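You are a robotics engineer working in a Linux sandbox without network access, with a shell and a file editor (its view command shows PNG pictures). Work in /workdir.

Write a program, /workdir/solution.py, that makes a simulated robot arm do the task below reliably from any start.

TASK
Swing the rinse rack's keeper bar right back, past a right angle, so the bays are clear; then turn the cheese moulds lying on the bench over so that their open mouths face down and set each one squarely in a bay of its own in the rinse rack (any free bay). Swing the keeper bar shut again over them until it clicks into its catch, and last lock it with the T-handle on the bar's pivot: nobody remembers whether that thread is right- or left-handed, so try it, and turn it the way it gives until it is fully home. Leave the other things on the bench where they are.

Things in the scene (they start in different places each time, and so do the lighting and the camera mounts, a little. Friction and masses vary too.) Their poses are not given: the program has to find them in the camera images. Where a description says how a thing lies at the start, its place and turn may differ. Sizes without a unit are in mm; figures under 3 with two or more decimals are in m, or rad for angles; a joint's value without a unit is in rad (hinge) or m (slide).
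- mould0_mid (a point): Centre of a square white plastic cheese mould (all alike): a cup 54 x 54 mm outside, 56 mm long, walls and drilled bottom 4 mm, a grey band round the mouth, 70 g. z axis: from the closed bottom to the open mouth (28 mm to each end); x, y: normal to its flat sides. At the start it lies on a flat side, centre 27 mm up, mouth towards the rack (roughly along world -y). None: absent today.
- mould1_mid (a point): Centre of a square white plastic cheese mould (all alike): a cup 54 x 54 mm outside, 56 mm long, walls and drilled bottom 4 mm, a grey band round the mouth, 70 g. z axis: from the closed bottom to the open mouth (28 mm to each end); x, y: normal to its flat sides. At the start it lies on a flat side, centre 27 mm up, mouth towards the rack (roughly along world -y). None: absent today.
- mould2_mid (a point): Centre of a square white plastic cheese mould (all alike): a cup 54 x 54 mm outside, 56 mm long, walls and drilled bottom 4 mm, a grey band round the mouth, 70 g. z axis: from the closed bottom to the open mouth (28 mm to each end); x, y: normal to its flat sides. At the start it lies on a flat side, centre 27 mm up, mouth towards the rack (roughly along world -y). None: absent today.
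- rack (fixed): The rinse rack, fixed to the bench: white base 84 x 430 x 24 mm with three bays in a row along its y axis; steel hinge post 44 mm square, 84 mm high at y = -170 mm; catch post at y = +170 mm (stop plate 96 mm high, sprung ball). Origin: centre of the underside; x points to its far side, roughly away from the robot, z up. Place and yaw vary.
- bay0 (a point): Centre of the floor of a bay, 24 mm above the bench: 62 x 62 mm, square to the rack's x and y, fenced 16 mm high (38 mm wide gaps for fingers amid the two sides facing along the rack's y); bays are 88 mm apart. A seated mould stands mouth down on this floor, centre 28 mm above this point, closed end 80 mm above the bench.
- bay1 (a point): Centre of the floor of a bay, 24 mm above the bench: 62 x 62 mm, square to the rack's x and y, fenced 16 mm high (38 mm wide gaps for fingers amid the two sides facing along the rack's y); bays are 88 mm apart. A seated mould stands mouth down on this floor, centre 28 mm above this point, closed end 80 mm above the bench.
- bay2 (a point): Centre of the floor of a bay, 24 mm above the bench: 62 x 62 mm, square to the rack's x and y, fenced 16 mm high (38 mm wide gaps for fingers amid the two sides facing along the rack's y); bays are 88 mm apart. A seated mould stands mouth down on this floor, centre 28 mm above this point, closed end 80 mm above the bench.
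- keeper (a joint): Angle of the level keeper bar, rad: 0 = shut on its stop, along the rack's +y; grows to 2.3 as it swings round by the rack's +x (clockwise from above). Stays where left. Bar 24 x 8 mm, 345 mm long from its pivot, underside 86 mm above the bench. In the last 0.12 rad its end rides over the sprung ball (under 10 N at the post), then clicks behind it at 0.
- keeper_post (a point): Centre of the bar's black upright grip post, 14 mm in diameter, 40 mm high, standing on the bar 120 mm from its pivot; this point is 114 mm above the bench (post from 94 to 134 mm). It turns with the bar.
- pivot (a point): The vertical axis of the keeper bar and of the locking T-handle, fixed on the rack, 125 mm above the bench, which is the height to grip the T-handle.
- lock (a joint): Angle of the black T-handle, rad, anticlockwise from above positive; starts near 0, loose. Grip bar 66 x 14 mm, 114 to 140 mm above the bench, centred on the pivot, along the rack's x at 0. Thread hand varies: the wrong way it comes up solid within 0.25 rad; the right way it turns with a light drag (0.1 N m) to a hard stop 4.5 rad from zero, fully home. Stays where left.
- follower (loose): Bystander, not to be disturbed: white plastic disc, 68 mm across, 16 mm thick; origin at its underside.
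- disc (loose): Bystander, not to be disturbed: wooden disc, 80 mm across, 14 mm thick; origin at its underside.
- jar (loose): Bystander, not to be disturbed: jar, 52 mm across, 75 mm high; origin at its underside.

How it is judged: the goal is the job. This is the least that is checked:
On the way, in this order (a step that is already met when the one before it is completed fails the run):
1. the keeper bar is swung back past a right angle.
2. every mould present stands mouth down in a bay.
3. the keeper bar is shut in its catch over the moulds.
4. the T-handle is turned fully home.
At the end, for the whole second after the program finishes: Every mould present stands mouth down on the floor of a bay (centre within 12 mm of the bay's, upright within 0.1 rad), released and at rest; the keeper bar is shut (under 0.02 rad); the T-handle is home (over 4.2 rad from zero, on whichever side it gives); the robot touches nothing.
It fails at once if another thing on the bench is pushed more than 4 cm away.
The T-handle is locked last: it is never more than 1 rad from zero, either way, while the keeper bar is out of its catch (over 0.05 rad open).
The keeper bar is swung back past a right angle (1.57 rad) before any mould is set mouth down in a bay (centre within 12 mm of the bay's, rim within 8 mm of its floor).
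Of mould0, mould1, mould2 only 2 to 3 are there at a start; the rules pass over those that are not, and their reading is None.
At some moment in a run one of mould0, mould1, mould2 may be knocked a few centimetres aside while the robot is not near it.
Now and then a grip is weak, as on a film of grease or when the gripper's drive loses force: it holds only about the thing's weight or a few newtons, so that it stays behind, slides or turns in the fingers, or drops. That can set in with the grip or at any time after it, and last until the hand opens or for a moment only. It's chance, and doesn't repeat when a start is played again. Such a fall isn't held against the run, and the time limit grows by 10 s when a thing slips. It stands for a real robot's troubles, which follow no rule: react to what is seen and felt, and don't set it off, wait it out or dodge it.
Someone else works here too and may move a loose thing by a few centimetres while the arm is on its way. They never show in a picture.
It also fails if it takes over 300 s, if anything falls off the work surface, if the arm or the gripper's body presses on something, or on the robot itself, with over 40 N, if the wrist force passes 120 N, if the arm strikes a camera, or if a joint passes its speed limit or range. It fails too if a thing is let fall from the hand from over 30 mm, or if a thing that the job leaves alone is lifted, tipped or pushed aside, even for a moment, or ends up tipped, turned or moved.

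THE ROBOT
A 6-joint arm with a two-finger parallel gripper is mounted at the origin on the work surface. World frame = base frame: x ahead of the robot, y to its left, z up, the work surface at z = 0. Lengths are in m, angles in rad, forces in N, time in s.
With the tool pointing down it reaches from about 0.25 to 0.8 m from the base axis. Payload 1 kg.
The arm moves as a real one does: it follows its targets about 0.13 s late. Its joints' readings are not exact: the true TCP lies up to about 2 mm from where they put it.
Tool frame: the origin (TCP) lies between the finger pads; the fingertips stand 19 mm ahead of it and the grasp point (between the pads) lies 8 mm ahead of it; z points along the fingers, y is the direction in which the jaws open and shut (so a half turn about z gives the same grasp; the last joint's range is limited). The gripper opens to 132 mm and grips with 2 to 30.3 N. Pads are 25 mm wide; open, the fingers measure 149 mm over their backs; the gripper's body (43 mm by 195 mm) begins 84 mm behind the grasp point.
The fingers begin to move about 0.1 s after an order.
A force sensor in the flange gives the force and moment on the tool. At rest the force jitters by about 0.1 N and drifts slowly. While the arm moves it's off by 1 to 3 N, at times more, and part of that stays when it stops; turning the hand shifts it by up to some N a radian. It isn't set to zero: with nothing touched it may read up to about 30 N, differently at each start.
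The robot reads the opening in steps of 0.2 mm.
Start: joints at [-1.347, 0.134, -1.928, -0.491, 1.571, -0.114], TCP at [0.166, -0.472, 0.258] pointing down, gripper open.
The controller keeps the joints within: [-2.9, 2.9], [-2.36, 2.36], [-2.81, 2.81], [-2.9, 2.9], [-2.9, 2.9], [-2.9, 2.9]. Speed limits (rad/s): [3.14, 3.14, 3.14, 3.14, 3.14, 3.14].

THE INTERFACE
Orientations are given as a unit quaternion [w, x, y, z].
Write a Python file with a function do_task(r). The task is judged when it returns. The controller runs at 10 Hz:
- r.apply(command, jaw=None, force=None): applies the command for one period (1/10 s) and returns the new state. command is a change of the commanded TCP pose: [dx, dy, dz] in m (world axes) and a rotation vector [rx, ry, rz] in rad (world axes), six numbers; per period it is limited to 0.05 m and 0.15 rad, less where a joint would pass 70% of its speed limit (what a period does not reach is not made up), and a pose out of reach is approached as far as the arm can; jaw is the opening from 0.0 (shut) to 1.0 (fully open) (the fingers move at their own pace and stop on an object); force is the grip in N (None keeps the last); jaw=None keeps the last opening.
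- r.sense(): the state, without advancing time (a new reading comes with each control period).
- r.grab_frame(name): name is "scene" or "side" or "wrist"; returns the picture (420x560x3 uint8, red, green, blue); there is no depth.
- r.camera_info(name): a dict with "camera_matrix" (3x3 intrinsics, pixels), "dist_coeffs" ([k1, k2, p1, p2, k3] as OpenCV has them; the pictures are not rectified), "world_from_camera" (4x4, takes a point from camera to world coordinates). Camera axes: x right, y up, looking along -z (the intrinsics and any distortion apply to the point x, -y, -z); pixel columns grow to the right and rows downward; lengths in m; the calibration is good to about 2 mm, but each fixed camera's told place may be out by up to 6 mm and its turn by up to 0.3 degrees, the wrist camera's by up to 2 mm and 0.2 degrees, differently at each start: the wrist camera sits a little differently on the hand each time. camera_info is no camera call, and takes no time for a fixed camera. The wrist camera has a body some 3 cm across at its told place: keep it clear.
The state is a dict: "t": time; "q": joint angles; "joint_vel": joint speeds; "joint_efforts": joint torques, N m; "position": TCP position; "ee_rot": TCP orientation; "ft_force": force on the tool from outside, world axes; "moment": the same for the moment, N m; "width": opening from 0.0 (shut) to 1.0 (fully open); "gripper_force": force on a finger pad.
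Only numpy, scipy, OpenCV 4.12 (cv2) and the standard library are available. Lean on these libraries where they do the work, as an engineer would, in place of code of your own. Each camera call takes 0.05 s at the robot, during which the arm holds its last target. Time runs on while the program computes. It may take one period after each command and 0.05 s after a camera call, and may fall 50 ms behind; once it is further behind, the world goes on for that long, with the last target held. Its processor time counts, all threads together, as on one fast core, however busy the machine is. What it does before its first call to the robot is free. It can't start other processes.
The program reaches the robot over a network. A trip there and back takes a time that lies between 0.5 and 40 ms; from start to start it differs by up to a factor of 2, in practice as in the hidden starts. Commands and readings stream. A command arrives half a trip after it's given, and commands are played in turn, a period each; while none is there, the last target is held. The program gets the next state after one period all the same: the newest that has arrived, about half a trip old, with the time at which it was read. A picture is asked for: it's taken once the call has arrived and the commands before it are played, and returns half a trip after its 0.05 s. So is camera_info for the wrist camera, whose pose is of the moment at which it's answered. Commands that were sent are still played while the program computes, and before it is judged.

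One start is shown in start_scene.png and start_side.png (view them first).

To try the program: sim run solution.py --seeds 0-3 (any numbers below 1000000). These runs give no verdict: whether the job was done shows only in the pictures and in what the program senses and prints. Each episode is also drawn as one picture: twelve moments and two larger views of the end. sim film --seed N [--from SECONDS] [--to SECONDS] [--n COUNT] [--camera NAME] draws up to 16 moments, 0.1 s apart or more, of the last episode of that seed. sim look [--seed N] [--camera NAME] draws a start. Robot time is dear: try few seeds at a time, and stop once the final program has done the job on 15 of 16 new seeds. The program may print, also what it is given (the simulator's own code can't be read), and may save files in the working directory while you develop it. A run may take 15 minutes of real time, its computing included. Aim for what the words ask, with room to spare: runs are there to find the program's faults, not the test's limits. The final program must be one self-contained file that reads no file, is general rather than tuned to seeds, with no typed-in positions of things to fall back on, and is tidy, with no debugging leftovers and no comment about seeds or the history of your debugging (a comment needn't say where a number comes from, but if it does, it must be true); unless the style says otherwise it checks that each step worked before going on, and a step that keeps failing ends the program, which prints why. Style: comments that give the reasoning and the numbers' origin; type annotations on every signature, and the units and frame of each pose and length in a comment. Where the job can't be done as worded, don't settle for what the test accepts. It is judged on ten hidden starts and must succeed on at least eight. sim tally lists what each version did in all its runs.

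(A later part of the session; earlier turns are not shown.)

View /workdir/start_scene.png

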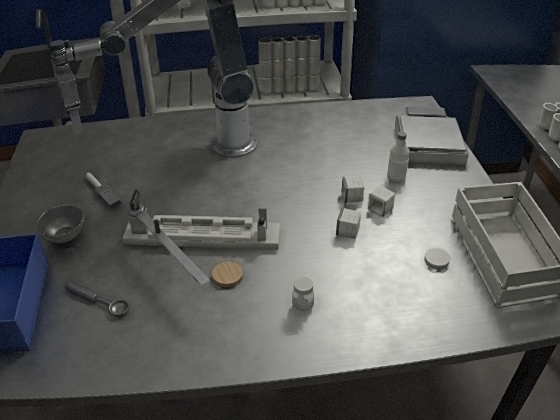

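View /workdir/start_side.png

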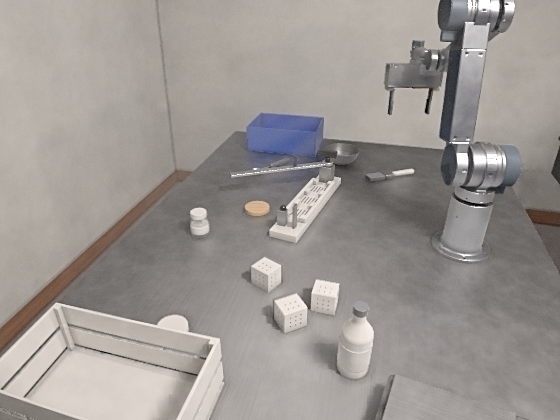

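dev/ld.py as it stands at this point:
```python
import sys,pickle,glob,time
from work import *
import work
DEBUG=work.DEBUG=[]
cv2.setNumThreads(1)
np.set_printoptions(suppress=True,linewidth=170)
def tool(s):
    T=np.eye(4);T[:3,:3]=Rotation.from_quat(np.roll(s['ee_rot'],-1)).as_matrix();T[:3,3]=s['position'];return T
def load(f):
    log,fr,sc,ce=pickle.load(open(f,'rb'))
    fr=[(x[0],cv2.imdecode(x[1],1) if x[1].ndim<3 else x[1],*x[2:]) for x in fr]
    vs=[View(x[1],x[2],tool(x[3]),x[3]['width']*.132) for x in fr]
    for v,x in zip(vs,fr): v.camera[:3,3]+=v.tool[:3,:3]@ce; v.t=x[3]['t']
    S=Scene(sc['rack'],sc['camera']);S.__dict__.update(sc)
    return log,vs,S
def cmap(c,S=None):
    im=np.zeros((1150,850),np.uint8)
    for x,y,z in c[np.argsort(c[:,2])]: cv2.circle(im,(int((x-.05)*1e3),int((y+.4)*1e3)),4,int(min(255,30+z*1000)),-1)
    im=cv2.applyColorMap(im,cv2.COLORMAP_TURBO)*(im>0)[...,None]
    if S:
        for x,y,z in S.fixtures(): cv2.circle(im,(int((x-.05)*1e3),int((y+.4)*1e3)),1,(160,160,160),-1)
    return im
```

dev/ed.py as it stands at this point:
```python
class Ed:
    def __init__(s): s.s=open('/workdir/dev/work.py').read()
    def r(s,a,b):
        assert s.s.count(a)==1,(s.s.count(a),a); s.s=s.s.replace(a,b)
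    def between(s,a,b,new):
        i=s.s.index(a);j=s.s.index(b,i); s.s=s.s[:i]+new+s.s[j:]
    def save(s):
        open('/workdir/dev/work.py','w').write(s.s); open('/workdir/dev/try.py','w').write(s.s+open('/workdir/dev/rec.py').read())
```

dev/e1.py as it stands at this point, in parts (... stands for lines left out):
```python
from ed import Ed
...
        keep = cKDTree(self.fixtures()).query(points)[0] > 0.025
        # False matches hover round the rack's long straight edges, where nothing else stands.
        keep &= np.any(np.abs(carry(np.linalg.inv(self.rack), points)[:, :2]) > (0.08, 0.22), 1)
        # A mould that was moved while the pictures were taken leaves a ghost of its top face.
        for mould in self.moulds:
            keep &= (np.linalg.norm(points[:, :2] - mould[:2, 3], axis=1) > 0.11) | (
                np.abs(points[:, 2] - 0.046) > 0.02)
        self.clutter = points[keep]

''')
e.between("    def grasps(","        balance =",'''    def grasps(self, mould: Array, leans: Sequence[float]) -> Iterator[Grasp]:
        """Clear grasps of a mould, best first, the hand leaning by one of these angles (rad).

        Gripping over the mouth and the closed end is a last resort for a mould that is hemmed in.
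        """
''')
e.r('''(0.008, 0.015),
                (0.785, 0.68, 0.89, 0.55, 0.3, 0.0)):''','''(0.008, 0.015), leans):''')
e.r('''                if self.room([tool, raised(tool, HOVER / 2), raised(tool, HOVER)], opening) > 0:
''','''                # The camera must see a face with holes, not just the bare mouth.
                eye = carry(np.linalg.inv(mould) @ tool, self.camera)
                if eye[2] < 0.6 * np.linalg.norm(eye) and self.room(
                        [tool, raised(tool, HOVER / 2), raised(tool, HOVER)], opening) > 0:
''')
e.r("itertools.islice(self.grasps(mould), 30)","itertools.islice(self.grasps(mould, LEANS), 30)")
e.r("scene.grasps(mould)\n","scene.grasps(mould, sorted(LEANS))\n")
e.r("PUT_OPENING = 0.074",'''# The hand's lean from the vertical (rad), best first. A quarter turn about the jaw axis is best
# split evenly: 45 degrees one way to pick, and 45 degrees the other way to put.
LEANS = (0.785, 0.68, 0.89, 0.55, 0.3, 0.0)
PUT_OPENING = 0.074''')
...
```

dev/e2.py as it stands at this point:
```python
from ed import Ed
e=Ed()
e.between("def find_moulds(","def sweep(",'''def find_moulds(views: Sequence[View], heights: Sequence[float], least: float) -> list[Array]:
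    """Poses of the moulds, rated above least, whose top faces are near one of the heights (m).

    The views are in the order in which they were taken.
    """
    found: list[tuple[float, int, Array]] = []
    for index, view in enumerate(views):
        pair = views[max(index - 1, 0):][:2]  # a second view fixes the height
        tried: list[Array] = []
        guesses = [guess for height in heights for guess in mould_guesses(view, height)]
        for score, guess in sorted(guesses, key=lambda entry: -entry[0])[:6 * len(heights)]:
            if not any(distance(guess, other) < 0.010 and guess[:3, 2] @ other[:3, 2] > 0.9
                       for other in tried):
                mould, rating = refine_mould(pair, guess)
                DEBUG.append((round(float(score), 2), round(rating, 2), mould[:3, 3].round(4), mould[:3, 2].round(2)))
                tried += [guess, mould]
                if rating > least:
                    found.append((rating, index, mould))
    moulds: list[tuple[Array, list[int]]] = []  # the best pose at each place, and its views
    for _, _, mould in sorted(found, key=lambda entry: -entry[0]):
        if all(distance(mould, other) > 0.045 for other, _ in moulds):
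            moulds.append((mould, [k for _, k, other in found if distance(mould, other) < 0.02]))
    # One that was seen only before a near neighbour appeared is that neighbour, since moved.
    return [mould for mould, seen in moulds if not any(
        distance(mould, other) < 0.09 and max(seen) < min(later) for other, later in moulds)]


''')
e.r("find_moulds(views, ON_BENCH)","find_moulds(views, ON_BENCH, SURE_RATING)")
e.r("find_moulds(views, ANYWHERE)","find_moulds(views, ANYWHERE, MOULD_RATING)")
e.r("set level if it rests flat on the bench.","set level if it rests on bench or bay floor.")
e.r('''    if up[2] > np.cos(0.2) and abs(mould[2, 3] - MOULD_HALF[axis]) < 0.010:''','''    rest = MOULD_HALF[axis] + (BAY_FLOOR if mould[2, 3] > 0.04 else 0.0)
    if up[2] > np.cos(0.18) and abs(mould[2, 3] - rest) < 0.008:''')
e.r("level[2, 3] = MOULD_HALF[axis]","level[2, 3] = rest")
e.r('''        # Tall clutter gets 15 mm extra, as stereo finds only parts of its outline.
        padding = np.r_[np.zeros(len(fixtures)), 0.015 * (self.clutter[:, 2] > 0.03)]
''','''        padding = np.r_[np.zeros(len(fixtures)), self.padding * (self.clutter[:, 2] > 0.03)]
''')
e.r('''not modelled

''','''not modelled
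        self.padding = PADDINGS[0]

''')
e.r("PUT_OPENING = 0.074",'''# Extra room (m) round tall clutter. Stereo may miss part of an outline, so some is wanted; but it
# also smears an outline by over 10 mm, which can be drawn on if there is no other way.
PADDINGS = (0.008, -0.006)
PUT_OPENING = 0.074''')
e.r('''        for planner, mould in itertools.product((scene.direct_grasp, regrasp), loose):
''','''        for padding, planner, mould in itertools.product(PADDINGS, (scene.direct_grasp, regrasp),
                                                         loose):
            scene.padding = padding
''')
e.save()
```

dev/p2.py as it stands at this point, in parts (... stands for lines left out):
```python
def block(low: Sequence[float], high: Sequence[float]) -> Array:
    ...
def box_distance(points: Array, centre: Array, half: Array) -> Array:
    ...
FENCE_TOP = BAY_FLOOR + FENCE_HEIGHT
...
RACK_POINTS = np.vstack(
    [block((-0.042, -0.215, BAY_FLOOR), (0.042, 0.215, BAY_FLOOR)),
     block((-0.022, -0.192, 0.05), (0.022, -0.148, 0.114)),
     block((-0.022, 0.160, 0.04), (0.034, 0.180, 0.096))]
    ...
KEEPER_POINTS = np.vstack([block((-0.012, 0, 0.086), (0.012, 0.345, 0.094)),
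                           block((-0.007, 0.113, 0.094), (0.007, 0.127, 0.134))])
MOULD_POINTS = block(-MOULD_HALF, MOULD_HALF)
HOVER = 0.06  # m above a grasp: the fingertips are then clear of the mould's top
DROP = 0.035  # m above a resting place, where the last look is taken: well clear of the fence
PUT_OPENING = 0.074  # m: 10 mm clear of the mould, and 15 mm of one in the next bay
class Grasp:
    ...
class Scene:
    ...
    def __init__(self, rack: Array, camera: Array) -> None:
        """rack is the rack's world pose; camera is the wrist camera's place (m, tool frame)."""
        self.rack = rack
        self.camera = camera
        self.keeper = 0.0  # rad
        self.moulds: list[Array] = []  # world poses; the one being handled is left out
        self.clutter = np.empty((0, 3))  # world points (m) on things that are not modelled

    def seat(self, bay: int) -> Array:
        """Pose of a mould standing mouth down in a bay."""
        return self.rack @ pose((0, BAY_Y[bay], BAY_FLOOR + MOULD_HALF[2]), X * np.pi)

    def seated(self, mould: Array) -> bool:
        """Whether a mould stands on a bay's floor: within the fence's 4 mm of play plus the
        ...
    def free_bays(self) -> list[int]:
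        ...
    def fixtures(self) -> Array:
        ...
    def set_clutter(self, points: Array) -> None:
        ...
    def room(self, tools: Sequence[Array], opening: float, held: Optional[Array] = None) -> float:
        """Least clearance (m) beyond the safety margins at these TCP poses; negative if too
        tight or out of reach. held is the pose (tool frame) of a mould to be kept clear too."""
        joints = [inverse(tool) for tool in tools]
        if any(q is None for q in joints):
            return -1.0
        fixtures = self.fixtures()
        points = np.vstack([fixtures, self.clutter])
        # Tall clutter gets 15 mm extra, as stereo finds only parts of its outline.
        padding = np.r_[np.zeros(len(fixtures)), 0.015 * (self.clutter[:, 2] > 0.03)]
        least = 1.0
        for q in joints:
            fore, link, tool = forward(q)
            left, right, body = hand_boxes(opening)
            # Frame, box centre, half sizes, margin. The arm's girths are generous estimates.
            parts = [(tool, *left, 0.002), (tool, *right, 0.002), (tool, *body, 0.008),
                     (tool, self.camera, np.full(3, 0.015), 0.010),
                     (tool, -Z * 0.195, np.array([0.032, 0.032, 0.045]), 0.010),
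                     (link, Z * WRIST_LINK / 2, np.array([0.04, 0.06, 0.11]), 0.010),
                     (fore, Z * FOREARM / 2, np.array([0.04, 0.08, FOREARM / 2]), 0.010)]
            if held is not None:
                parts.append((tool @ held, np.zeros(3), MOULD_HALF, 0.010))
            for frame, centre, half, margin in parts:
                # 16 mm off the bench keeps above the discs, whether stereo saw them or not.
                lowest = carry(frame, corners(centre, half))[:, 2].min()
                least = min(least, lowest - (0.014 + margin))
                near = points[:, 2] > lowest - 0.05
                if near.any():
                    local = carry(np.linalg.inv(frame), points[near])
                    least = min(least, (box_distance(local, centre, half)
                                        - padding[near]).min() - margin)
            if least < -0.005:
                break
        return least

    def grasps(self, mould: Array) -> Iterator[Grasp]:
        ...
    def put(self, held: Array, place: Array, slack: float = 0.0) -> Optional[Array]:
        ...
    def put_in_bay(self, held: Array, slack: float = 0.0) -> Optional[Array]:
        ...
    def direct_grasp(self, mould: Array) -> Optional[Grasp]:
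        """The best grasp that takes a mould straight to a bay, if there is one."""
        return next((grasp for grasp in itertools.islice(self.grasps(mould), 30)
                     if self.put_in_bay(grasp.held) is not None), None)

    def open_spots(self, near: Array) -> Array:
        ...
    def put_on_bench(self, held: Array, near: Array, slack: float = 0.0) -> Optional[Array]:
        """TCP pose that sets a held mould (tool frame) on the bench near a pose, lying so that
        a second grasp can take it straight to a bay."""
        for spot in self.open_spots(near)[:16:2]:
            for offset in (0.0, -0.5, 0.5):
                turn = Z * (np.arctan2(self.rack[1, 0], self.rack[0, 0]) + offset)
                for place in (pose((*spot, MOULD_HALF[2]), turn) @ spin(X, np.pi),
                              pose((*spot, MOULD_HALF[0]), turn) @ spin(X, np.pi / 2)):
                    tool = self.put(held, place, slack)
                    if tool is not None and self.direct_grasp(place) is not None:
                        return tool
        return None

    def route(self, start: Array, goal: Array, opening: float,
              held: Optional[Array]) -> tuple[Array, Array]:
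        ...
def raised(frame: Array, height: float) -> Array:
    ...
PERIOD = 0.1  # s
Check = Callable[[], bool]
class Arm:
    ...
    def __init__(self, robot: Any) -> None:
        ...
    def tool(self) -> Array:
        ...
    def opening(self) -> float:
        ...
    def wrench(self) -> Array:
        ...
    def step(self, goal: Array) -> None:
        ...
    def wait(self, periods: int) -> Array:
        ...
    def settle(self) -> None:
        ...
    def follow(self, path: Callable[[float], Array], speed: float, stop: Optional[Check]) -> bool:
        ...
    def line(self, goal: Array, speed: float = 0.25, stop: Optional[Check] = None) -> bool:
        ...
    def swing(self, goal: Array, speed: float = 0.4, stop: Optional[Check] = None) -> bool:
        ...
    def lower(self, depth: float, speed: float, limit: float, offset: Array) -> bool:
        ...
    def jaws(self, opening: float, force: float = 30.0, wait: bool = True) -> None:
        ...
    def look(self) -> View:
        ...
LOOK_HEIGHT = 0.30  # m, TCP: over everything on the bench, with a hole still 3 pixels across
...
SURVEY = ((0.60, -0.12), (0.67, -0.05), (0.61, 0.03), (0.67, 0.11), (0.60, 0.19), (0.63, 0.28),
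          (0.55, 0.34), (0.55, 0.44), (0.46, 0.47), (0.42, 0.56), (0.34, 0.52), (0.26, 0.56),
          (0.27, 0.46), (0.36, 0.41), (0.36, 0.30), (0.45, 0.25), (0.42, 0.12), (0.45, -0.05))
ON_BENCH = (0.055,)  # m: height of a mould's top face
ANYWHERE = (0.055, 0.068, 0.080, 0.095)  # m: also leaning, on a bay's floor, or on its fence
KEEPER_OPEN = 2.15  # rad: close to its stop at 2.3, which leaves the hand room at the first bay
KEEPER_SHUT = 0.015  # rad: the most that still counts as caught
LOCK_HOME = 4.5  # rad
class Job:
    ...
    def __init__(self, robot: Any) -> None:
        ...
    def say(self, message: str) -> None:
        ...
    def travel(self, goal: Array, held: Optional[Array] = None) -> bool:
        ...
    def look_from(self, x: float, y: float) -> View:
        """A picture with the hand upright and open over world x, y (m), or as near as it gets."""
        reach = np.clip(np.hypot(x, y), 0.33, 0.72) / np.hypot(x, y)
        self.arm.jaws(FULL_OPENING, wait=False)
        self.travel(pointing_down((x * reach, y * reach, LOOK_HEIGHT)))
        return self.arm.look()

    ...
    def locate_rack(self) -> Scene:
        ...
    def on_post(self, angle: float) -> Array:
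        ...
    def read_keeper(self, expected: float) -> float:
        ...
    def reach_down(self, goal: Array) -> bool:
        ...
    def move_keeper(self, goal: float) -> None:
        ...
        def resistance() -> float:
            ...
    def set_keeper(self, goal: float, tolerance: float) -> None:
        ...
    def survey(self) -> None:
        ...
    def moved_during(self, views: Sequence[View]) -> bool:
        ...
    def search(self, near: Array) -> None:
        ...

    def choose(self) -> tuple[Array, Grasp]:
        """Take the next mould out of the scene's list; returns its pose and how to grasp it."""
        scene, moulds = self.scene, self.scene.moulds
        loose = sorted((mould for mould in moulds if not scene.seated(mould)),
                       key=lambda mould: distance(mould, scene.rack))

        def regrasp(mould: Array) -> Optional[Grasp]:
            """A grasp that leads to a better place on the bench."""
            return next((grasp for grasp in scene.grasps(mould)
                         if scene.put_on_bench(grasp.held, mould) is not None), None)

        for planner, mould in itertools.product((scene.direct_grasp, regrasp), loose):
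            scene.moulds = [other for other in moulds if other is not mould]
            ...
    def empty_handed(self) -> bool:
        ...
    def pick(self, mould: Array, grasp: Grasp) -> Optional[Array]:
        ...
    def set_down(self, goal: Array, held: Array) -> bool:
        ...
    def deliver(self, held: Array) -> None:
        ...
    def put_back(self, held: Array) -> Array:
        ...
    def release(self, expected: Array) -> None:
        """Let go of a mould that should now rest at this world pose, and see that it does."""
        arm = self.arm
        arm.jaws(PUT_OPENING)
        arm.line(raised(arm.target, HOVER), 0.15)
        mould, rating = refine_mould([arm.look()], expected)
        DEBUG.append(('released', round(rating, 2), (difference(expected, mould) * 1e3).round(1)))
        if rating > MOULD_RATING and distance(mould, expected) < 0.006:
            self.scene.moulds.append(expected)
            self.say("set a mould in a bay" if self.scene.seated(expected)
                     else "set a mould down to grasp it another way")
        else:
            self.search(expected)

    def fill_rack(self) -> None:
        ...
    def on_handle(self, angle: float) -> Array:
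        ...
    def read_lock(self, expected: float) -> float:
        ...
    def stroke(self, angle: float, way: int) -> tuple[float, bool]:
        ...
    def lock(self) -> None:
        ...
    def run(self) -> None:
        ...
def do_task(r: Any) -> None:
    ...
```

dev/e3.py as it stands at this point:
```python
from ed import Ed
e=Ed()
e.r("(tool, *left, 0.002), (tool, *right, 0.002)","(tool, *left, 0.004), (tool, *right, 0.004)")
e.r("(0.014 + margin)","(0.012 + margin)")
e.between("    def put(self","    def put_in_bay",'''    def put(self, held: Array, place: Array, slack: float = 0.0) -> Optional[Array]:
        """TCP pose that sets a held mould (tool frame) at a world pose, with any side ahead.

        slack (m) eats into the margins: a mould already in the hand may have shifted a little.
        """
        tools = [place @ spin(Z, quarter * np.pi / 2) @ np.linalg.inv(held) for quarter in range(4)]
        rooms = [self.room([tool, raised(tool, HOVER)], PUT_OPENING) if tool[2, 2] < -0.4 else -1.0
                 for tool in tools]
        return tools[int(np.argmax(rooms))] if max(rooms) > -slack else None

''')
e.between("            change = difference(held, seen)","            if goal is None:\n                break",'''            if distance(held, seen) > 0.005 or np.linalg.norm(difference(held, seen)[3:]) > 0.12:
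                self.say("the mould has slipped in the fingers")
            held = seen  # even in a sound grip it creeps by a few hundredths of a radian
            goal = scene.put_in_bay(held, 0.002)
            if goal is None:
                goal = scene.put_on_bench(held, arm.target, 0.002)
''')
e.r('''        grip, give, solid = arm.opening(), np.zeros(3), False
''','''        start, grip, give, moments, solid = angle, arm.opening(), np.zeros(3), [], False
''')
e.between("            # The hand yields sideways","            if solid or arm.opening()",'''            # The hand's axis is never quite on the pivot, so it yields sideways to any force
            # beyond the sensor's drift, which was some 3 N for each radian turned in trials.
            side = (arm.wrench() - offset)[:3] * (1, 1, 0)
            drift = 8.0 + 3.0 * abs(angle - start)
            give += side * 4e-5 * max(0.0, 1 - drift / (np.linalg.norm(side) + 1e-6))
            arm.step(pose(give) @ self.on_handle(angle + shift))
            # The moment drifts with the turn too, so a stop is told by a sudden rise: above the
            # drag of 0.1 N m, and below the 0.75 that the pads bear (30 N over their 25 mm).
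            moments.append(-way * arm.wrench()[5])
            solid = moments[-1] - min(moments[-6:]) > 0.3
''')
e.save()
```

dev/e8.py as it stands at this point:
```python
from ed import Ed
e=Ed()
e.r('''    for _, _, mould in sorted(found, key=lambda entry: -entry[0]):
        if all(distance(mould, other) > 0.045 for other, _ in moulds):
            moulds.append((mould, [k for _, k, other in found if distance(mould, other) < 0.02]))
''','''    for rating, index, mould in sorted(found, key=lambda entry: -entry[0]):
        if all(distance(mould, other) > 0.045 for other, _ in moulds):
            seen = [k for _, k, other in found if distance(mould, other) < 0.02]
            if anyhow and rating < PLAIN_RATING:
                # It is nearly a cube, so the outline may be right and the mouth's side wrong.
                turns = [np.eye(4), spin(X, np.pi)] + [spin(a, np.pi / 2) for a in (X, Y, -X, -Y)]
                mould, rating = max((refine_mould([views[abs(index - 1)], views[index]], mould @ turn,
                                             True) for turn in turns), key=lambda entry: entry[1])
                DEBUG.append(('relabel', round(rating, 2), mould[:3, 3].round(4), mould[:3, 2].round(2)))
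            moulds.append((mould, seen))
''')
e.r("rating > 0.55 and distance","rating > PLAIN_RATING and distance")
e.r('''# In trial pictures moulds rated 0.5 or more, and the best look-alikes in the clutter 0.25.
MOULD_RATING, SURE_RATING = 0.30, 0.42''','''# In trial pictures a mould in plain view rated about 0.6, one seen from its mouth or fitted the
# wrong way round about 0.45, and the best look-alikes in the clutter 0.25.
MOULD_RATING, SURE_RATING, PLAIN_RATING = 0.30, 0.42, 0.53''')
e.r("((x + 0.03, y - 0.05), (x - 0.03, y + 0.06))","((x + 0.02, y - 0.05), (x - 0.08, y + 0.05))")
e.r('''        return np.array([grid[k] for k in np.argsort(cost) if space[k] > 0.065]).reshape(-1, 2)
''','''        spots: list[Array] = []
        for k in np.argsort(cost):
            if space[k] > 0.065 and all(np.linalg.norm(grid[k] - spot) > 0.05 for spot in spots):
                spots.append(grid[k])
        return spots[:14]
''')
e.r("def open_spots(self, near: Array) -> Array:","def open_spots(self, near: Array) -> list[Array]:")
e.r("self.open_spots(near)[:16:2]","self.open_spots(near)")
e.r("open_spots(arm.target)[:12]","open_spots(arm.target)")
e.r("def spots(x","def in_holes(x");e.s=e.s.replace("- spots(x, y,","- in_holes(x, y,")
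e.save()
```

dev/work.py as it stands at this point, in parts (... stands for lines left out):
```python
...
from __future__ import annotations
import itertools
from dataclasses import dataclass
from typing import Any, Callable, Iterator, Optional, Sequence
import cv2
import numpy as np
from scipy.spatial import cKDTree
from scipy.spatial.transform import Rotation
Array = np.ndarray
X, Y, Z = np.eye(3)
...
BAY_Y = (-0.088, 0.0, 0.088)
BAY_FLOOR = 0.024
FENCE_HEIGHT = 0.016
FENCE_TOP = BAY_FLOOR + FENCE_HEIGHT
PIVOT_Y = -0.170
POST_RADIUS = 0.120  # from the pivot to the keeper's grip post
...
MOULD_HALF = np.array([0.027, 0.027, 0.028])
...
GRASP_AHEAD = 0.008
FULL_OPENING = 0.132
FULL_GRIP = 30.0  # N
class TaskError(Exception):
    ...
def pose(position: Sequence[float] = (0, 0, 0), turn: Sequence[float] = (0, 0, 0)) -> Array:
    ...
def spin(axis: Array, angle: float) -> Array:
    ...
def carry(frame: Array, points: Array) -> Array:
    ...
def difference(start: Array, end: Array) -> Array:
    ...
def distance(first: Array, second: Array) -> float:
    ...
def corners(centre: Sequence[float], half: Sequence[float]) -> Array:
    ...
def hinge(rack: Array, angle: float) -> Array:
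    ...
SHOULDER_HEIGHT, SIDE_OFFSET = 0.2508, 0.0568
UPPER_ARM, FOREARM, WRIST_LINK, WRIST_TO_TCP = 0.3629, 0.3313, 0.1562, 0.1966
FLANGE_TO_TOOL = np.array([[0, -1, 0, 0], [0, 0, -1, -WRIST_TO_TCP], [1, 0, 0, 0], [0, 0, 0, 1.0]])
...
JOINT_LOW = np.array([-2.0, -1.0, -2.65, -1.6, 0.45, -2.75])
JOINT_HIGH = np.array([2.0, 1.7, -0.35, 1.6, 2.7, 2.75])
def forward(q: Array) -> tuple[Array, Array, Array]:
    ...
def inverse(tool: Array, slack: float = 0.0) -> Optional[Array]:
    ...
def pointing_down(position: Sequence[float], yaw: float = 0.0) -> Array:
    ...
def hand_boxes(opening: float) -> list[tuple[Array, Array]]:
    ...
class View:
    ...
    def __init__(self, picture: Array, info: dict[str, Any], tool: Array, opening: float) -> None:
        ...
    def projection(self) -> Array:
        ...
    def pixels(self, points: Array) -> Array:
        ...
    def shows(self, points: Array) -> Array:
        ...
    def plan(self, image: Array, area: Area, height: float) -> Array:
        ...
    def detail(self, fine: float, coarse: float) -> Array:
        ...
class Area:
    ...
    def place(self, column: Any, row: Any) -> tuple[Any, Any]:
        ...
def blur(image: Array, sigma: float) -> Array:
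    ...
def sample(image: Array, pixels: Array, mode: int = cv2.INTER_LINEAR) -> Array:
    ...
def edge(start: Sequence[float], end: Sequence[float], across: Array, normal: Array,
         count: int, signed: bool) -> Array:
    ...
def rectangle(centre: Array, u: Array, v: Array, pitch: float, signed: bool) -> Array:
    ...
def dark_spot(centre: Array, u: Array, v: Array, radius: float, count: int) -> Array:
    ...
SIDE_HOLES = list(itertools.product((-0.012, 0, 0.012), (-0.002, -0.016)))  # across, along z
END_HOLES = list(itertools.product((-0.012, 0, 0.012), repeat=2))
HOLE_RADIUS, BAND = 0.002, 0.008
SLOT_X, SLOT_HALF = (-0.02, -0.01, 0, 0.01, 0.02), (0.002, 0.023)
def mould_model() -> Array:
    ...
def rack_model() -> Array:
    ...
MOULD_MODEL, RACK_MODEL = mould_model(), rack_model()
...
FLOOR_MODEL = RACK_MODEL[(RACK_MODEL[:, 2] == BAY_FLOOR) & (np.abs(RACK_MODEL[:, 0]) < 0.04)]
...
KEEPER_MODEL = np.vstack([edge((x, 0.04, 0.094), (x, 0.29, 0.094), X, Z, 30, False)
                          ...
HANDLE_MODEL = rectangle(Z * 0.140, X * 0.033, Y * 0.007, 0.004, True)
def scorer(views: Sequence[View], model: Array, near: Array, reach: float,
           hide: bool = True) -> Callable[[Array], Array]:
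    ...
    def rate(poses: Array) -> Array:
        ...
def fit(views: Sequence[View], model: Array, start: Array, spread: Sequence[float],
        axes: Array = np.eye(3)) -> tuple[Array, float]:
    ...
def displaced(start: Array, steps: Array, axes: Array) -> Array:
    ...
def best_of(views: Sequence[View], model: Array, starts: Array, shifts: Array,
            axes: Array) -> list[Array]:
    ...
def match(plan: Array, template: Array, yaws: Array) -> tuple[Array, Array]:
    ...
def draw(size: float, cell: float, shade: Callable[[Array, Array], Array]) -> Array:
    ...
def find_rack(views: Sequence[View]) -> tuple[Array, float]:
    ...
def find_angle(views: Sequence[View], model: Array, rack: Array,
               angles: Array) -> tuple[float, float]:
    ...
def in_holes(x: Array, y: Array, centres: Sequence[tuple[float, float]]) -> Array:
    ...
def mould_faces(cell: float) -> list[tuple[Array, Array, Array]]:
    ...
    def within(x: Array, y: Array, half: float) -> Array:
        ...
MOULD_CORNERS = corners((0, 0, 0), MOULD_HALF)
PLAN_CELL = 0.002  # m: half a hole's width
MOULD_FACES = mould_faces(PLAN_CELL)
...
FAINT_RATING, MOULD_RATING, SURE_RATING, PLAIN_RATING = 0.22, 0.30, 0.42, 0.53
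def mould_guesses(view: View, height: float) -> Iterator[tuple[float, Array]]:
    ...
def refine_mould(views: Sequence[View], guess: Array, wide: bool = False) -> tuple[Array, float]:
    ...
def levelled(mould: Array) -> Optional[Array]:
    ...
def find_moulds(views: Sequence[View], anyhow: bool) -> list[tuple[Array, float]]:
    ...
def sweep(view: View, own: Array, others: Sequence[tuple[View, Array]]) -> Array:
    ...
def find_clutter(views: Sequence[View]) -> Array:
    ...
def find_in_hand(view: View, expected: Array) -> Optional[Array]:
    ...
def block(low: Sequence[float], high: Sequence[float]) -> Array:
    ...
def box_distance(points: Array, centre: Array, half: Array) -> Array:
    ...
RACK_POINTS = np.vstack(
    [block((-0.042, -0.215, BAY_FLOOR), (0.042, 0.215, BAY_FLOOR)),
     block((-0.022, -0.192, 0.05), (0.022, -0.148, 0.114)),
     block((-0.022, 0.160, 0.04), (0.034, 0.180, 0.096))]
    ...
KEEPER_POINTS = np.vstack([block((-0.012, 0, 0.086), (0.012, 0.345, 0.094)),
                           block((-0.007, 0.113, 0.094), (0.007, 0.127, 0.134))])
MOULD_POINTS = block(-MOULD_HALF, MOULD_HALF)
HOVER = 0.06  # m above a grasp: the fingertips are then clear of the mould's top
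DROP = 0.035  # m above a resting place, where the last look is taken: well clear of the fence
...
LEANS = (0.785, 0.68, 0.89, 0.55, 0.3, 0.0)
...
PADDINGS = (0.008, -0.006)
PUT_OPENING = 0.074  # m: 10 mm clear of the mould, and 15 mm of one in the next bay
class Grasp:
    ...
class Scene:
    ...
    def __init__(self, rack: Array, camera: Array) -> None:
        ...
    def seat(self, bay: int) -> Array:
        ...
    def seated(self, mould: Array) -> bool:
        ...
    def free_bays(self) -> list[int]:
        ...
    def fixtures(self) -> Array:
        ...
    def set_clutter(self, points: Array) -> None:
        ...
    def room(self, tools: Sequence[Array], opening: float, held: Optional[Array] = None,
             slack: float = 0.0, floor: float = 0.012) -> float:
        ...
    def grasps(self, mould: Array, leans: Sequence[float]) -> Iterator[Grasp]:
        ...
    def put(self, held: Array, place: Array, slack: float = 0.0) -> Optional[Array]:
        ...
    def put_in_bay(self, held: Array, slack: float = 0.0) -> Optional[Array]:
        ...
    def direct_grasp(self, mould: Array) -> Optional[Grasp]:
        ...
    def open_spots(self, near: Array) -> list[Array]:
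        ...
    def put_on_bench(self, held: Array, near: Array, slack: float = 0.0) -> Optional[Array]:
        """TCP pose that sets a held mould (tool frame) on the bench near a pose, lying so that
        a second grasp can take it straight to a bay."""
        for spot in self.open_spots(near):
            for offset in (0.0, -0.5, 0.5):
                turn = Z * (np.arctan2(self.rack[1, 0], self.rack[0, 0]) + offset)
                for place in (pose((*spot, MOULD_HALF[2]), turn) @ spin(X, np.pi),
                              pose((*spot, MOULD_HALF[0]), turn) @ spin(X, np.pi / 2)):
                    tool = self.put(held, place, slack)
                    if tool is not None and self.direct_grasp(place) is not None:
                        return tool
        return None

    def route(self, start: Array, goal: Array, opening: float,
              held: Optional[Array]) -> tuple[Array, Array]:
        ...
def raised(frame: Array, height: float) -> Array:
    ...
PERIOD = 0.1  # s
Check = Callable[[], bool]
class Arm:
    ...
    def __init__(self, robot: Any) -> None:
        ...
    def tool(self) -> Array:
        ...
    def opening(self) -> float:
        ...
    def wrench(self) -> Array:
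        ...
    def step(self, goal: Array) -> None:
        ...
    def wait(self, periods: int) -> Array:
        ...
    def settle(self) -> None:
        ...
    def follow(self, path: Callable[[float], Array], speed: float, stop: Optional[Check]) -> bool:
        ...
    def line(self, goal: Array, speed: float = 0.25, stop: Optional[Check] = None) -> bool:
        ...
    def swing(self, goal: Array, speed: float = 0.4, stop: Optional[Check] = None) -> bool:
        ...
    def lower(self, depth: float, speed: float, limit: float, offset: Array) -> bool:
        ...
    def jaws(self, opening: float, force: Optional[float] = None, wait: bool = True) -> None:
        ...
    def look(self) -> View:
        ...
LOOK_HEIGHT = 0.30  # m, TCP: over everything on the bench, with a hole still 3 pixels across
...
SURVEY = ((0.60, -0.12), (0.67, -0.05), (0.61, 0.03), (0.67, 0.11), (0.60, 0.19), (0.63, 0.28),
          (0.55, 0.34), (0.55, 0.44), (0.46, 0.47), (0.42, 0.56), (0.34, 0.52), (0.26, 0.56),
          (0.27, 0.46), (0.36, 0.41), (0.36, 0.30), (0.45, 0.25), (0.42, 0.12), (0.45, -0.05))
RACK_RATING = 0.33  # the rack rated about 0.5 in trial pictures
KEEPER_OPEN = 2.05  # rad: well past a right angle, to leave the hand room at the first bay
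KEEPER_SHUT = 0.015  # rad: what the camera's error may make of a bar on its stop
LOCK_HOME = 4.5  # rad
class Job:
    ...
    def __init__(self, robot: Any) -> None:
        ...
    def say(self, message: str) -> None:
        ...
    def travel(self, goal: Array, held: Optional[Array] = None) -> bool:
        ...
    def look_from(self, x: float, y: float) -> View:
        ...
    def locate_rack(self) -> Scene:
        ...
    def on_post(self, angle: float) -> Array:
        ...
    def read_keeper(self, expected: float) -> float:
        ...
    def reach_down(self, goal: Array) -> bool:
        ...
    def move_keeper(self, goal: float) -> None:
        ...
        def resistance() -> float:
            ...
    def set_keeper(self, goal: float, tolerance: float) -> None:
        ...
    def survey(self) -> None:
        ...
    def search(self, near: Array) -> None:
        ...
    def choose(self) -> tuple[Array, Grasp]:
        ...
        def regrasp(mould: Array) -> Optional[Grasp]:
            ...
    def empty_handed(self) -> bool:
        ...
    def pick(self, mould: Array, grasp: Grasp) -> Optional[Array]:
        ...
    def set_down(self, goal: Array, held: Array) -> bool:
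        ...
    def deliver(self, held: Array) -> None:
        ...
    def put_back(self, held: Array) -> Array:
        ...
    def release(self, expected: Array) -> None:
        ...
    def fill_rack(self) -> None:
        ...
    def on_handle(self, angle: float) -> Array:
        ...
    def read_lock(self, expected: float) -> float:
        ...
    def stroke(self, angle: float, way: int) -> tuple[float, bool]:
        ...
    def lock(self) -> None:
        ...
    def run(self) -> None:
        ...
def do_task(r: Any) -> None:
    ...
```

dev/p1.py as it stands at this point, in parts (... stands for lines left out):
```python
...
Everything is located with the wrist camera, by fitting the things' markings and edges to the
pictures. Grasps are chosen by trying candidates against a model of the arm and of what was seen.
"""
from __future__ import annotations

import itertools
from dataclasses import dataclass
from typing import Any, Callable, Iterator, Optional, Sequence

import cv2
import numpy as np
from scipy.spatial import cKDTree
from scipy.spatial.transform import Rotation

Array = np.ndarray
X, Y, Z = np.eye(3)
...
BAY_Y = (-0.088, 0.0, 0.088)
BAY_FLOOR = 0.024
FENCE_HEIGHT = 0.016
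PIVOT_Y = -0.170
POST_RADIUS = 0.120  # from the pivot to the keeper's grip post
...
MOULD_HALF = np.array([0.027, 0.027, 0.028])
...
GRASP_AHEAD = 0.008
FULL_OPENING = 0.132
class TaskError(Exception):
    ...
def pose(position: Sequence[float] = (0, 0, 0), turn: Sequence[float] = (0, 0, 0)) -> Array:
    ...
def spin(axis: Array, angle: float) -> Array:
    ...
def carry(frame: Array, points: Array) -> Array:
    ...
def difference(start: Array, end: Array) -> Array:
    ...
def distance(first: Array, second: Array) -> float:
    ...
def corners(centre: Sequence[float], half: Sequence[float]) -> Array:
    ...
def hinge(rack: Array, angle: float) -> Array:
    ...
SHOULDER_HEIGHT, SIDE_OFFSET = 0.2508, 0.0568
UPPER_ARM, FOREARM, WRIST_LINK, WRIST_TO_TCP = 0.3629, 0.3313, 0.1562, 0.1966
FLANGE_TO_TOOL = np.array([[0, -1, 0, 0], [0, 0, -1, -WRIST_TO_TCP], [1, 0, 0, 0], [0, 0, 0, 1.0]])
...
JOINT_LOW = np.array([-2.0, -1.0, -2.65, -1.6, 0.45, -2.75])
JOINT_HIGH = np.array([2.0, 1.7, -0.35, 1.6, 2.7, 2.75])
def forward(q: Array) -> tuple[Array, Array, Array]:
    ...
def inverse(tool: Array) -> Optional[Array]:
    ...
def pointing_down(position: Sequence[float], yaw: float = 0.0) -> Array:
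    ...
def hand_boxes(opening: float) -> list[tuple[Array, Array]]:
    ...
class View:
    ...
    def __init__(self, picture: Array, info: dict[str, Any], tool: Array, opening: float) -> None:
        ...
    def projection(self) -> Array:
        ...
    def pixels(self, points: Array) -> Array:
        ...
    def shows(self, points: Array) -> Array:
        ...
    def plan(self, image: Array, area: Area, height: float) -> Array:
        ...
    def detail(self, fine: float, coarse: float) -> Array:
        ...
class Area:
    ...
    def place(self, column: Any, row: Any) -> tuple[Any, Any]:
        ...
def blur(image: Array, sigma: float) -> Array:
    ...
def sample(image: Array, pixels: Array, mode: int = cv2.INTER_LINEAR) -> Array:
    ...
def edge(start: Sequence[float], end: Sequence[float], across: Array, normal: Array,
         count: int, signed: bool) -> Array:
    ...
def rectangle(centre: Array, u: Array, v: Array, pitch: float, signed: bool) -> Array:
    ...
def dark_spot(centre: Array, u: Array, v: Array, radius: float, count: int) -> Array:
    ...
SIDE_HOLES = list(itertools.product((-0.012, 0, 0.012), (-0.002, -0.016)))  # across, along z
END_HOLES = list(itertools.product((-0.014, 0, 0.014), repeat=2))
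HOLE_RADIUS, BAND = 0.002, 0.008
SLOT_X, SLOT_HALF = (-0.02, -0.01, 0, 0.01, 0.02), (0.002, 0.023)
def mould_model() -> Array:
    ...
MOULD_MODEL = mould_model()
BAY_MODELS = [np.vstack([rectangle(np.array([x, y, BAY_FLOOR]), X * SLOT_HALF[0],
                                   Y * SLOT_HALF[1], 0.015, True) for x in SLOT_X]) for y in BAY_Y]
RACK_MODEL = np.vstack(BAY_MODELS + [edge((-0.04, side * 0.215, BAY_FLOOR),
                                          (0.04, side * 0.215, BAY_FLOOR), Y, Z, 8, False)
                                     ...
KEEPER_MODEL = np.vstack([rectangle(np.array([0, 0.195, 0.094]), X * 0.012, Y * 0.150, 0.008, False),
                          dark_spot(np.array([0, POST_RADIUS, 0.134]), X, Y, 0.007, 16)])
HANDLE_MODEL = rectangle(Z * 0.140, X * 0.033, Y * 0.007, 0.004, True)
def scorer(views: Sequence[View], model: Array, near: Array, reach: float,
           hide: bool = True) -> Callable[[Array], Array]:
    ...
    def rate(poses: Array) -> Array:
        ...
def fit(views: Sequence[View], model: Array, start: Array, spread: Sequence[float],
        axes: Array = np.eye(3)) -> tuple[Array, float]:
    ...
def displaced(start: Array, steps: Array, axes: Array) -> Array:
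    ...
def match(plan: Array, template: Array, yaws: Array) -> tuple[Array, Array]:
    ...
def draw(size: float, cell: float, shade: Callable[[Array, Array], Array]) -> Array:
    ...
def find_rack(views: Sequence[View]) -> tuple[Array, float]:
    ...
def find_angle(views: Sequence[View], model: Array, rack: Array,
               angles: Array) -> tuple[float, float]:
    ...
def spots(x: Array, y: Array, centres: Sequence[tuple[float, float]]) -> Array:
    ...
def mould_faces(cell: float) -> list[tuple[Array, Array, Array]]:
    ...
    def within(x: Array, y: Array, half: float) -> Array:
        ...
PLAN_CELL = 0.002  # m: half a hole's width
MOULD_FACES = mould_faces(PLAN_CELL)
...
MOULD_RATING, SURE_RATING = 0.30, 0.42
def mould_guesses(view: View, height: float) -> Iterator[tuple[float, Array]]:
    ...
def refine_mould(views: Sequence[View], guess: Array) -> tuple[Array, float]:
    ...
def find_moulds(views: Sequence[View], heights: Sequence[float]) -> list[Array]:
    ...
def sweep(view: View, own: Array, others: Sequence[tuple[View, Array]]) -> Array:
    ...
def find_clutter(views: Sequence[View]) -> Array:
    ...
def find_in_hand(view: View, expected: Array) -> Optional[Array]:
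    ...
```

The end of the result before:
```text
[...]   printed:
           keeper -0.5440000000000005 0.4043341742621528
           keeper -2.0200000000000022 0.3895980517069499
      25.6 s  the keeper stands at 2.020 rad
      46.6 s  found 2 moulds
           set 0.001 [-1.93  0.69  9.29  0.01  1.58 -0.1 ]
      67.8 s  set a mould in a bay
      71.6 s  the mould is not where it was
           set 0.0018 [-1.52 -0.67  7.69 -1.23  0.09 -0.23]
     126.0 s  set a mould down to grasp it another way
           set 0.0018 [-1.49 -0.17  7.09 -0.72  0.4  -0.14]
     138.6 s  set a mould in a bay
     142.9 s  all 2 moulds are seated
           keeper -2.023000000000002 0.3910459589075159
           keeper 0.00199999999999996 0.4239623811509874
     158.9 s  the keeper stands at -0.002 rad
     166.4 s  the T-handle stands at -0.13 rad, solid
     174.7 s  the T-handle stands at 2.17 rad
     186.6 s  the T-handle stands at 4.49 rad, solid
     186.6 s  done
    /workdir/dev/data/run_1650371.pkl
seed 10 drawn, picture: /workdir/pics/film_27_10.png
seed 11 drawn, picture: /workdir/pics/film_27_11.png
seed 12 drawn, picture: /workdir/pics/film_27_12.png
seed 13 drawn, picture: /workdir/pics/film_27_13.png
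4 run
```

```bash
cd /workdir; grep -E 'released' dev/log.txt; cat > dev/t9.py <<'E'
from ld import *
ims=[]
for f in ('1629362','1650371'):
    log,vs,S=load('dev/data/run_%s.pkl'%f)
    sv=[v for v in vs if 26<v.t<47]
    S.moulds=[m for m,_ in find_moulds(sv,False)];S.keeper=2.02
    print([m[:3,2:].T.round(2).tolist() for m in S.moulds]);ims.append(cmap(S.clutter,S))
    pickle.dump(S.__dict__,open('dev/data/scene_%s.pkl'%f,'wb'))
    ms=S.moulds
    for m in ms:
        S.moulds=[o for o in ms if o is not m]
        for p in PADDINGS:
            S.padding=p;t=time.process_time();G=list(S.grasps(m,LEANS));print(m[:2,3].round(2),p,len(G),round(time.process_time()-t,2),S.direct_grasp(m) is not None)
cv2.imwrite('dev/a.png',np.hstack(ims))
E
OMP_NUM_THREADS=1 python3 dev/t9.py
```

View /workdir/dev/a.png

```text
           released 0.5 [   1.5   -0.2   -3.8   -2.7 -106.8   -1.8]
           released 0.57 [-0.5 -2.7 -0.9 -1.9  3.3 -6.4]
           released 0.6 [-0.3 -1.   1.7  3.5  0.3  0.7]
           released 0.62 [-0.7  0.4 -0.5 -0.4  2.7  2.2]
           released 0.65 [ 0.   1.2 -1.7 -1.3  2.5  2.5]
           released 0.5 [-1.4  1.4  1.8  1.1  3.8 -1.4]
           released 0.48 [-0.1  1.3 -0.7  0.8  2.7 -4.9]
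           released 0.49 [-0.5  1.2 -0.7  0.6  2.6 -7.6]
           released 0.5 [-1.2  0.2 -0.6  1.1  3.2  0.5]
           released 0.46 [  9.6  -1.8   4.4 -14.1 -68.3  -0.3]
           released 0.65 [ 0.1  0.5 -0.9  0.4  1.9 -3.4]
           released 0.49 [  8.8  -1.5   3.9  -7.7 -62.1  -0.2]
           released 0.49 [-1.   0.7 -1.   0.5  2.6 -3.2]
           released 0.58 [-0.7 -5.6 -1.7 -1.6  3.7  0.4]
           released 0.53 [-1.  -2.5 -1.8  1.5  3.3 -0.2]
[[[-0.32, -0.95, -0.0], [0.54, 0.25, 0.03]], [[-0.35, -0.94, -0.0], [0.48, 0.37, 0.03]], [[-0.47, -0.88, 0.0], [0.57, 0.13, 0.03]]]
[0.54 0.25] 0.008 162 0.71 True
[0.54 0.25] -0.006 162 0.71 True
[0.48 0.37] 0.008 165 0.82 True
[0.48 0.37] -0.006 168 0.74 True
[0.57 0.13] 0.008 108 0.65 True
[0.57 0.13] -0.006 138 0.7 True
[[[-0.12, -0.99, -0.0], [0.43, 0.35, 0.03]], [[0.38, -0.93, 0.0], [0.68, 0.06, 0.03]]]
[0.43 0.35] 0.008 156 0.64 True
[0.43 0.35] -0.006 156 0.72 True
[0.68 0.06] 0.008 38 0.48 False
[0.68 0.06] -0.006 84 0.48 True
```

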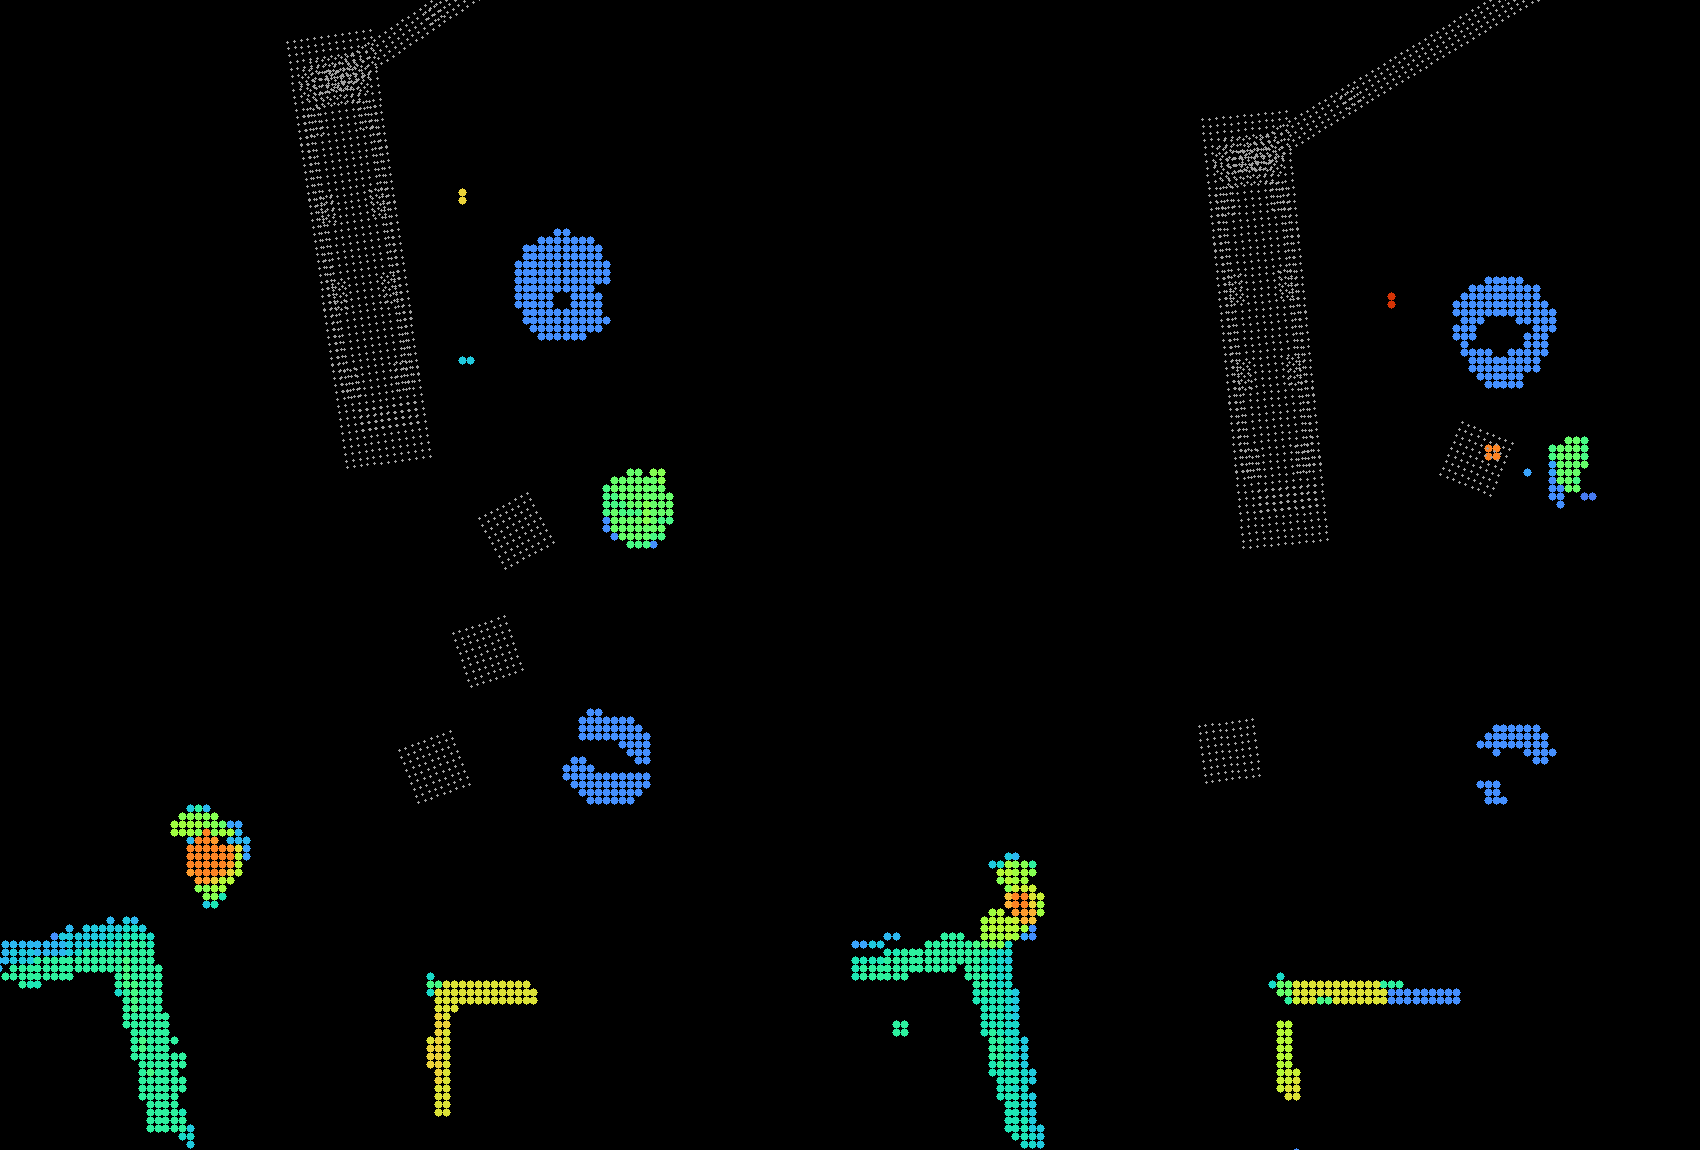

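```bash
cd /workdir; cat > dev/e12.py <<'E'
from ed import Ed
e=Ed()
e.r("        self.clutter = points[keep]\n",'''        # A real edge leaves dozens of points; a handful on their own are a false match.
        points = points[keep]
        self.clutter = points[cKDTree(points).query_ball_point(points, 0.025, return_length=True) > 9]
''')
e.r("        self.padding = PADDINGS[0]\n",'''        self.padding = PADDINGS[0]
        self.memory: dict[Any, Any] = {}
''')
e.r("    def seat(self",'''    def recall(self, key: Any, work: Callable[[], Any]) -> Any:
        """The result of work(), done only once for a key while the scene stays as it is."""
        key = (key, self.keeper, self.padding, len(self.clutter), np.array(self.moulds).tobytes())
        if key not in self.memory:
            self.memory[key] = work()
        return self.memory[key]

    def seat(self''')
e.r('''        fixtures = self.fixtures()
        points = np.vstack([fixtures, self.clutter])
        padding = np.r_[np.zeros(len(fixtures)), self.padding * (self.clutter[:, 2] > 0.03)]
''','''        tree = self.recall("tree", lambda: cKDTree(np.vstack([self.clutter, self.fixtures()])))
        padding = np.zeros(tree.n)
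        padding[:len(self.clutter)] = self.padding * (self.clutter[:, 2] > 0.03)
''')
e.between("                near = points[:, 2] > lowest","        return least",'''                near = tree.query_ball_point(carry(frame, centre), np.linalg.norm(half) + 0.02)
                if near:
                    local = carry(np.linalg.inv(frame), tree.data[near])
                    least = min(least, (box_distance(local, centre, half)
                                        - padding[near]).min() - margin)
                if least < -0.005:
                    return least
''')
e.r('''    def grasps(self, mould: Array, leans: Sequence[float]) -> Iterator[Grasp]:
        """Clear grasps of a mould, best first, the hand leaning by one of these angles (rad).

''','''    def grasp(self, mould: Array, leans: Sequence[float],
              useful: Callable[[Array], bool]) -> Optional[Grasp]:
        """The best clear grasp of a mould with the hand leaning by one of these angles (rad),
        among those for which useful(the mould's pose in the tool frame) holds.

''')
e.between("                if eye[2] < 0.6","    def put(self",'''                held = np.linalg.inv(tool) @ mould
                if eye[2] < 0.6 * np.linalg.norm(eye) and self.room(
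                        [tool, raised(tool, HOVER / 2), raised(tool, HOVER)],
                        opening) > 0 and useful(held):
                    return Grasp(held, opening)
        return None

''')
e.between("        return next((grasp for grasp in itertools.islice","    def open_spots",'''        return self.grasp(mould, LEANS, lambda held: self.recall(
            ("bay", (held.round(4) + 0.0).tobytes()), lambda: self.put_in_bay(held) is not None))

    def regrasp(self, mould: Array) -> Optional[Grasp]:
        """The most upright grasp that takes a mould to a better place on the bench, if any."""
        return self.grasp(mould, sorted(LEANS), lambda held: self.recall(
            ("bench", mould.tobytes(), held.tobytes()),
            lambda: self.put_on_bench(held, mould) is not None))

''')
e.r("        for spot in self.open_spots(near):\n            for offset","        for spot in self.recall((\"spots\", near.tobytes()), lambda: self.open_spots(near)):\n            for offset")
e.r("if tool is not None and self.direct_grasp(place) is not None:","if tool is not None and self.recall(\n                            (\"onward\", place.tobytes()), partial(self.direct_grasp, place)):")
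e.r("from typing import","from functools import partial\nfrom typing import")
e.between("\n        def regrasp(mould: Array)","            scene.padding = padding",'''        for padding, planner, mould in itertools.product(
                PADDINGS, (scene.direct_grasp, scene.regrasp), loose):
''')
e.r("        mould, rating = refine_mould([arm.look()], expected)\n","        # The fence hides its lower edge, which would mislead a fit that is free to tilt.\n        mould, rating = fit([arm.look()], MOULD_MODEL, expected, (0.003, 0.003, 0.001, 0, 0, 0.03))\n")
e.r("if rating > MOULD_RATING and distance(mould, expected) < 0.006:","if rating > MOULD_RATING and distance(mould, expected) < 0.007:")
e.r('''        self.travel(pointing_down((x * reach, y * reach, LOOK_HEIGHT)))''','''        # Far out the hand is tipped outwards, to see the bench beyond the arm's reach.
        tip = spin(Y, np.clip(1.2 * (x - 0.5), 0, 0.2))
        self.travel(pointing_down((x * reach, y * reach, LOOK_HEIGHT)) @ tip)''')
e.r("A picture with the hand upright and open over","A picture with the hand open and pointing down over")
e.save()
E
python3 dev/e12.py; cat > dev/t9.py <<'E'
from ld import *
print((pointing_down((0,0,0))@spin(Y,.2))[:3,2])
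rng=np.random.default_rng(0)
for f in ('1629362','1650371'):
  for filt in (0,1):
    d=pickle.load(open('dev/data/scene_%s.pkl'%f,'rb'));S=Scene(d['rack'],d['camera']);S.__dict__.update(d)
    if filt:S.set_clutter(S.clutter)
    j=Job.__new__(Job);j.scene=S;out=[]
    while not all(S.seated(m) for m in S.moulds):
        t=time.process_time();m,g=j.choose();T=S.put_in_bay(g.held,.002);k='bay'
        if T is None:T=S.put_on_bench(g.held,m,.002);k='bench'
        S.moulds.append(T@g.held);out.append((k,S.padding,round(time.process_time()-t,2)))
    print(f,filt,out)
# random dropped poses
from collections import Counter
res=Counter();tm=[]
for k in range(60):
    S.moulds=[S.seat(1)]
    xy=rng.uniform((.3,-.05),(.68,.45));m=pose((*xy,.027),Z*rng.uniform(-3.14,3.14))@spin(X,[np.pi/2,np.pi/2,0,np.pi][k%4])
    if cKDTree(np.vstack([S.fixtures(),S.clutter])[:,:2]).query(xy)[0]<.036: continue
    S.moulds.append(m);t=time.process_time();n=0
    try:
        while not all(S.seated(o) for o in S.moulds) and n<4:
            o,g=j.choose();T=S.put_in_bay(g.held,.002)
            if T is None:T=S.put_on_bench(g.held,o,.002)
            S.route(raised(o@np.linalg.inv(g.held),DROP),raised(T,DROP),.054,g.held)
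            S.moulds.append(T@g.held);n+=1
        res[n]+=1
    except TaskError as er: res[str(er)]+=1;print(xy.round(2),m[:3,2].round(1),er)
    tm.append(time.process_time()-t)
print(res,np.sort(tm)[::-1][:8].round(1),np.median(tm))
E
OMP_NUM_THREADS=1 python3 dev/t9.py
```

```text
[ 0.19866933 -0.         -0.98006658]
1629362 0 [('bay', 0.008, 0.03), ('bench', 0.008, 7.41), ('bay', 0.008, 0.0), ('bench', 0.008, 7.06), ('bay', 0.008, 0.04)]
1629362 1 [('bay', 0.008, 0.02), ('bay', 0.008, 0.01), ('bay', 0.008, 0.01)]
1650371 0 [('bay', 0.008, 0.26), ('bench', 0.008, 0.24), ('bay', 0.008, 0.01)]
1650371 1 [('bay', 0.008, 0.01), ('bay', 0.008, 0.01)]
Counter({2: 26, 1: 19}) [0.2 0.2 0.2 0.2 0.2 0.2 0.2 0.2] 0.14120108499999873
```

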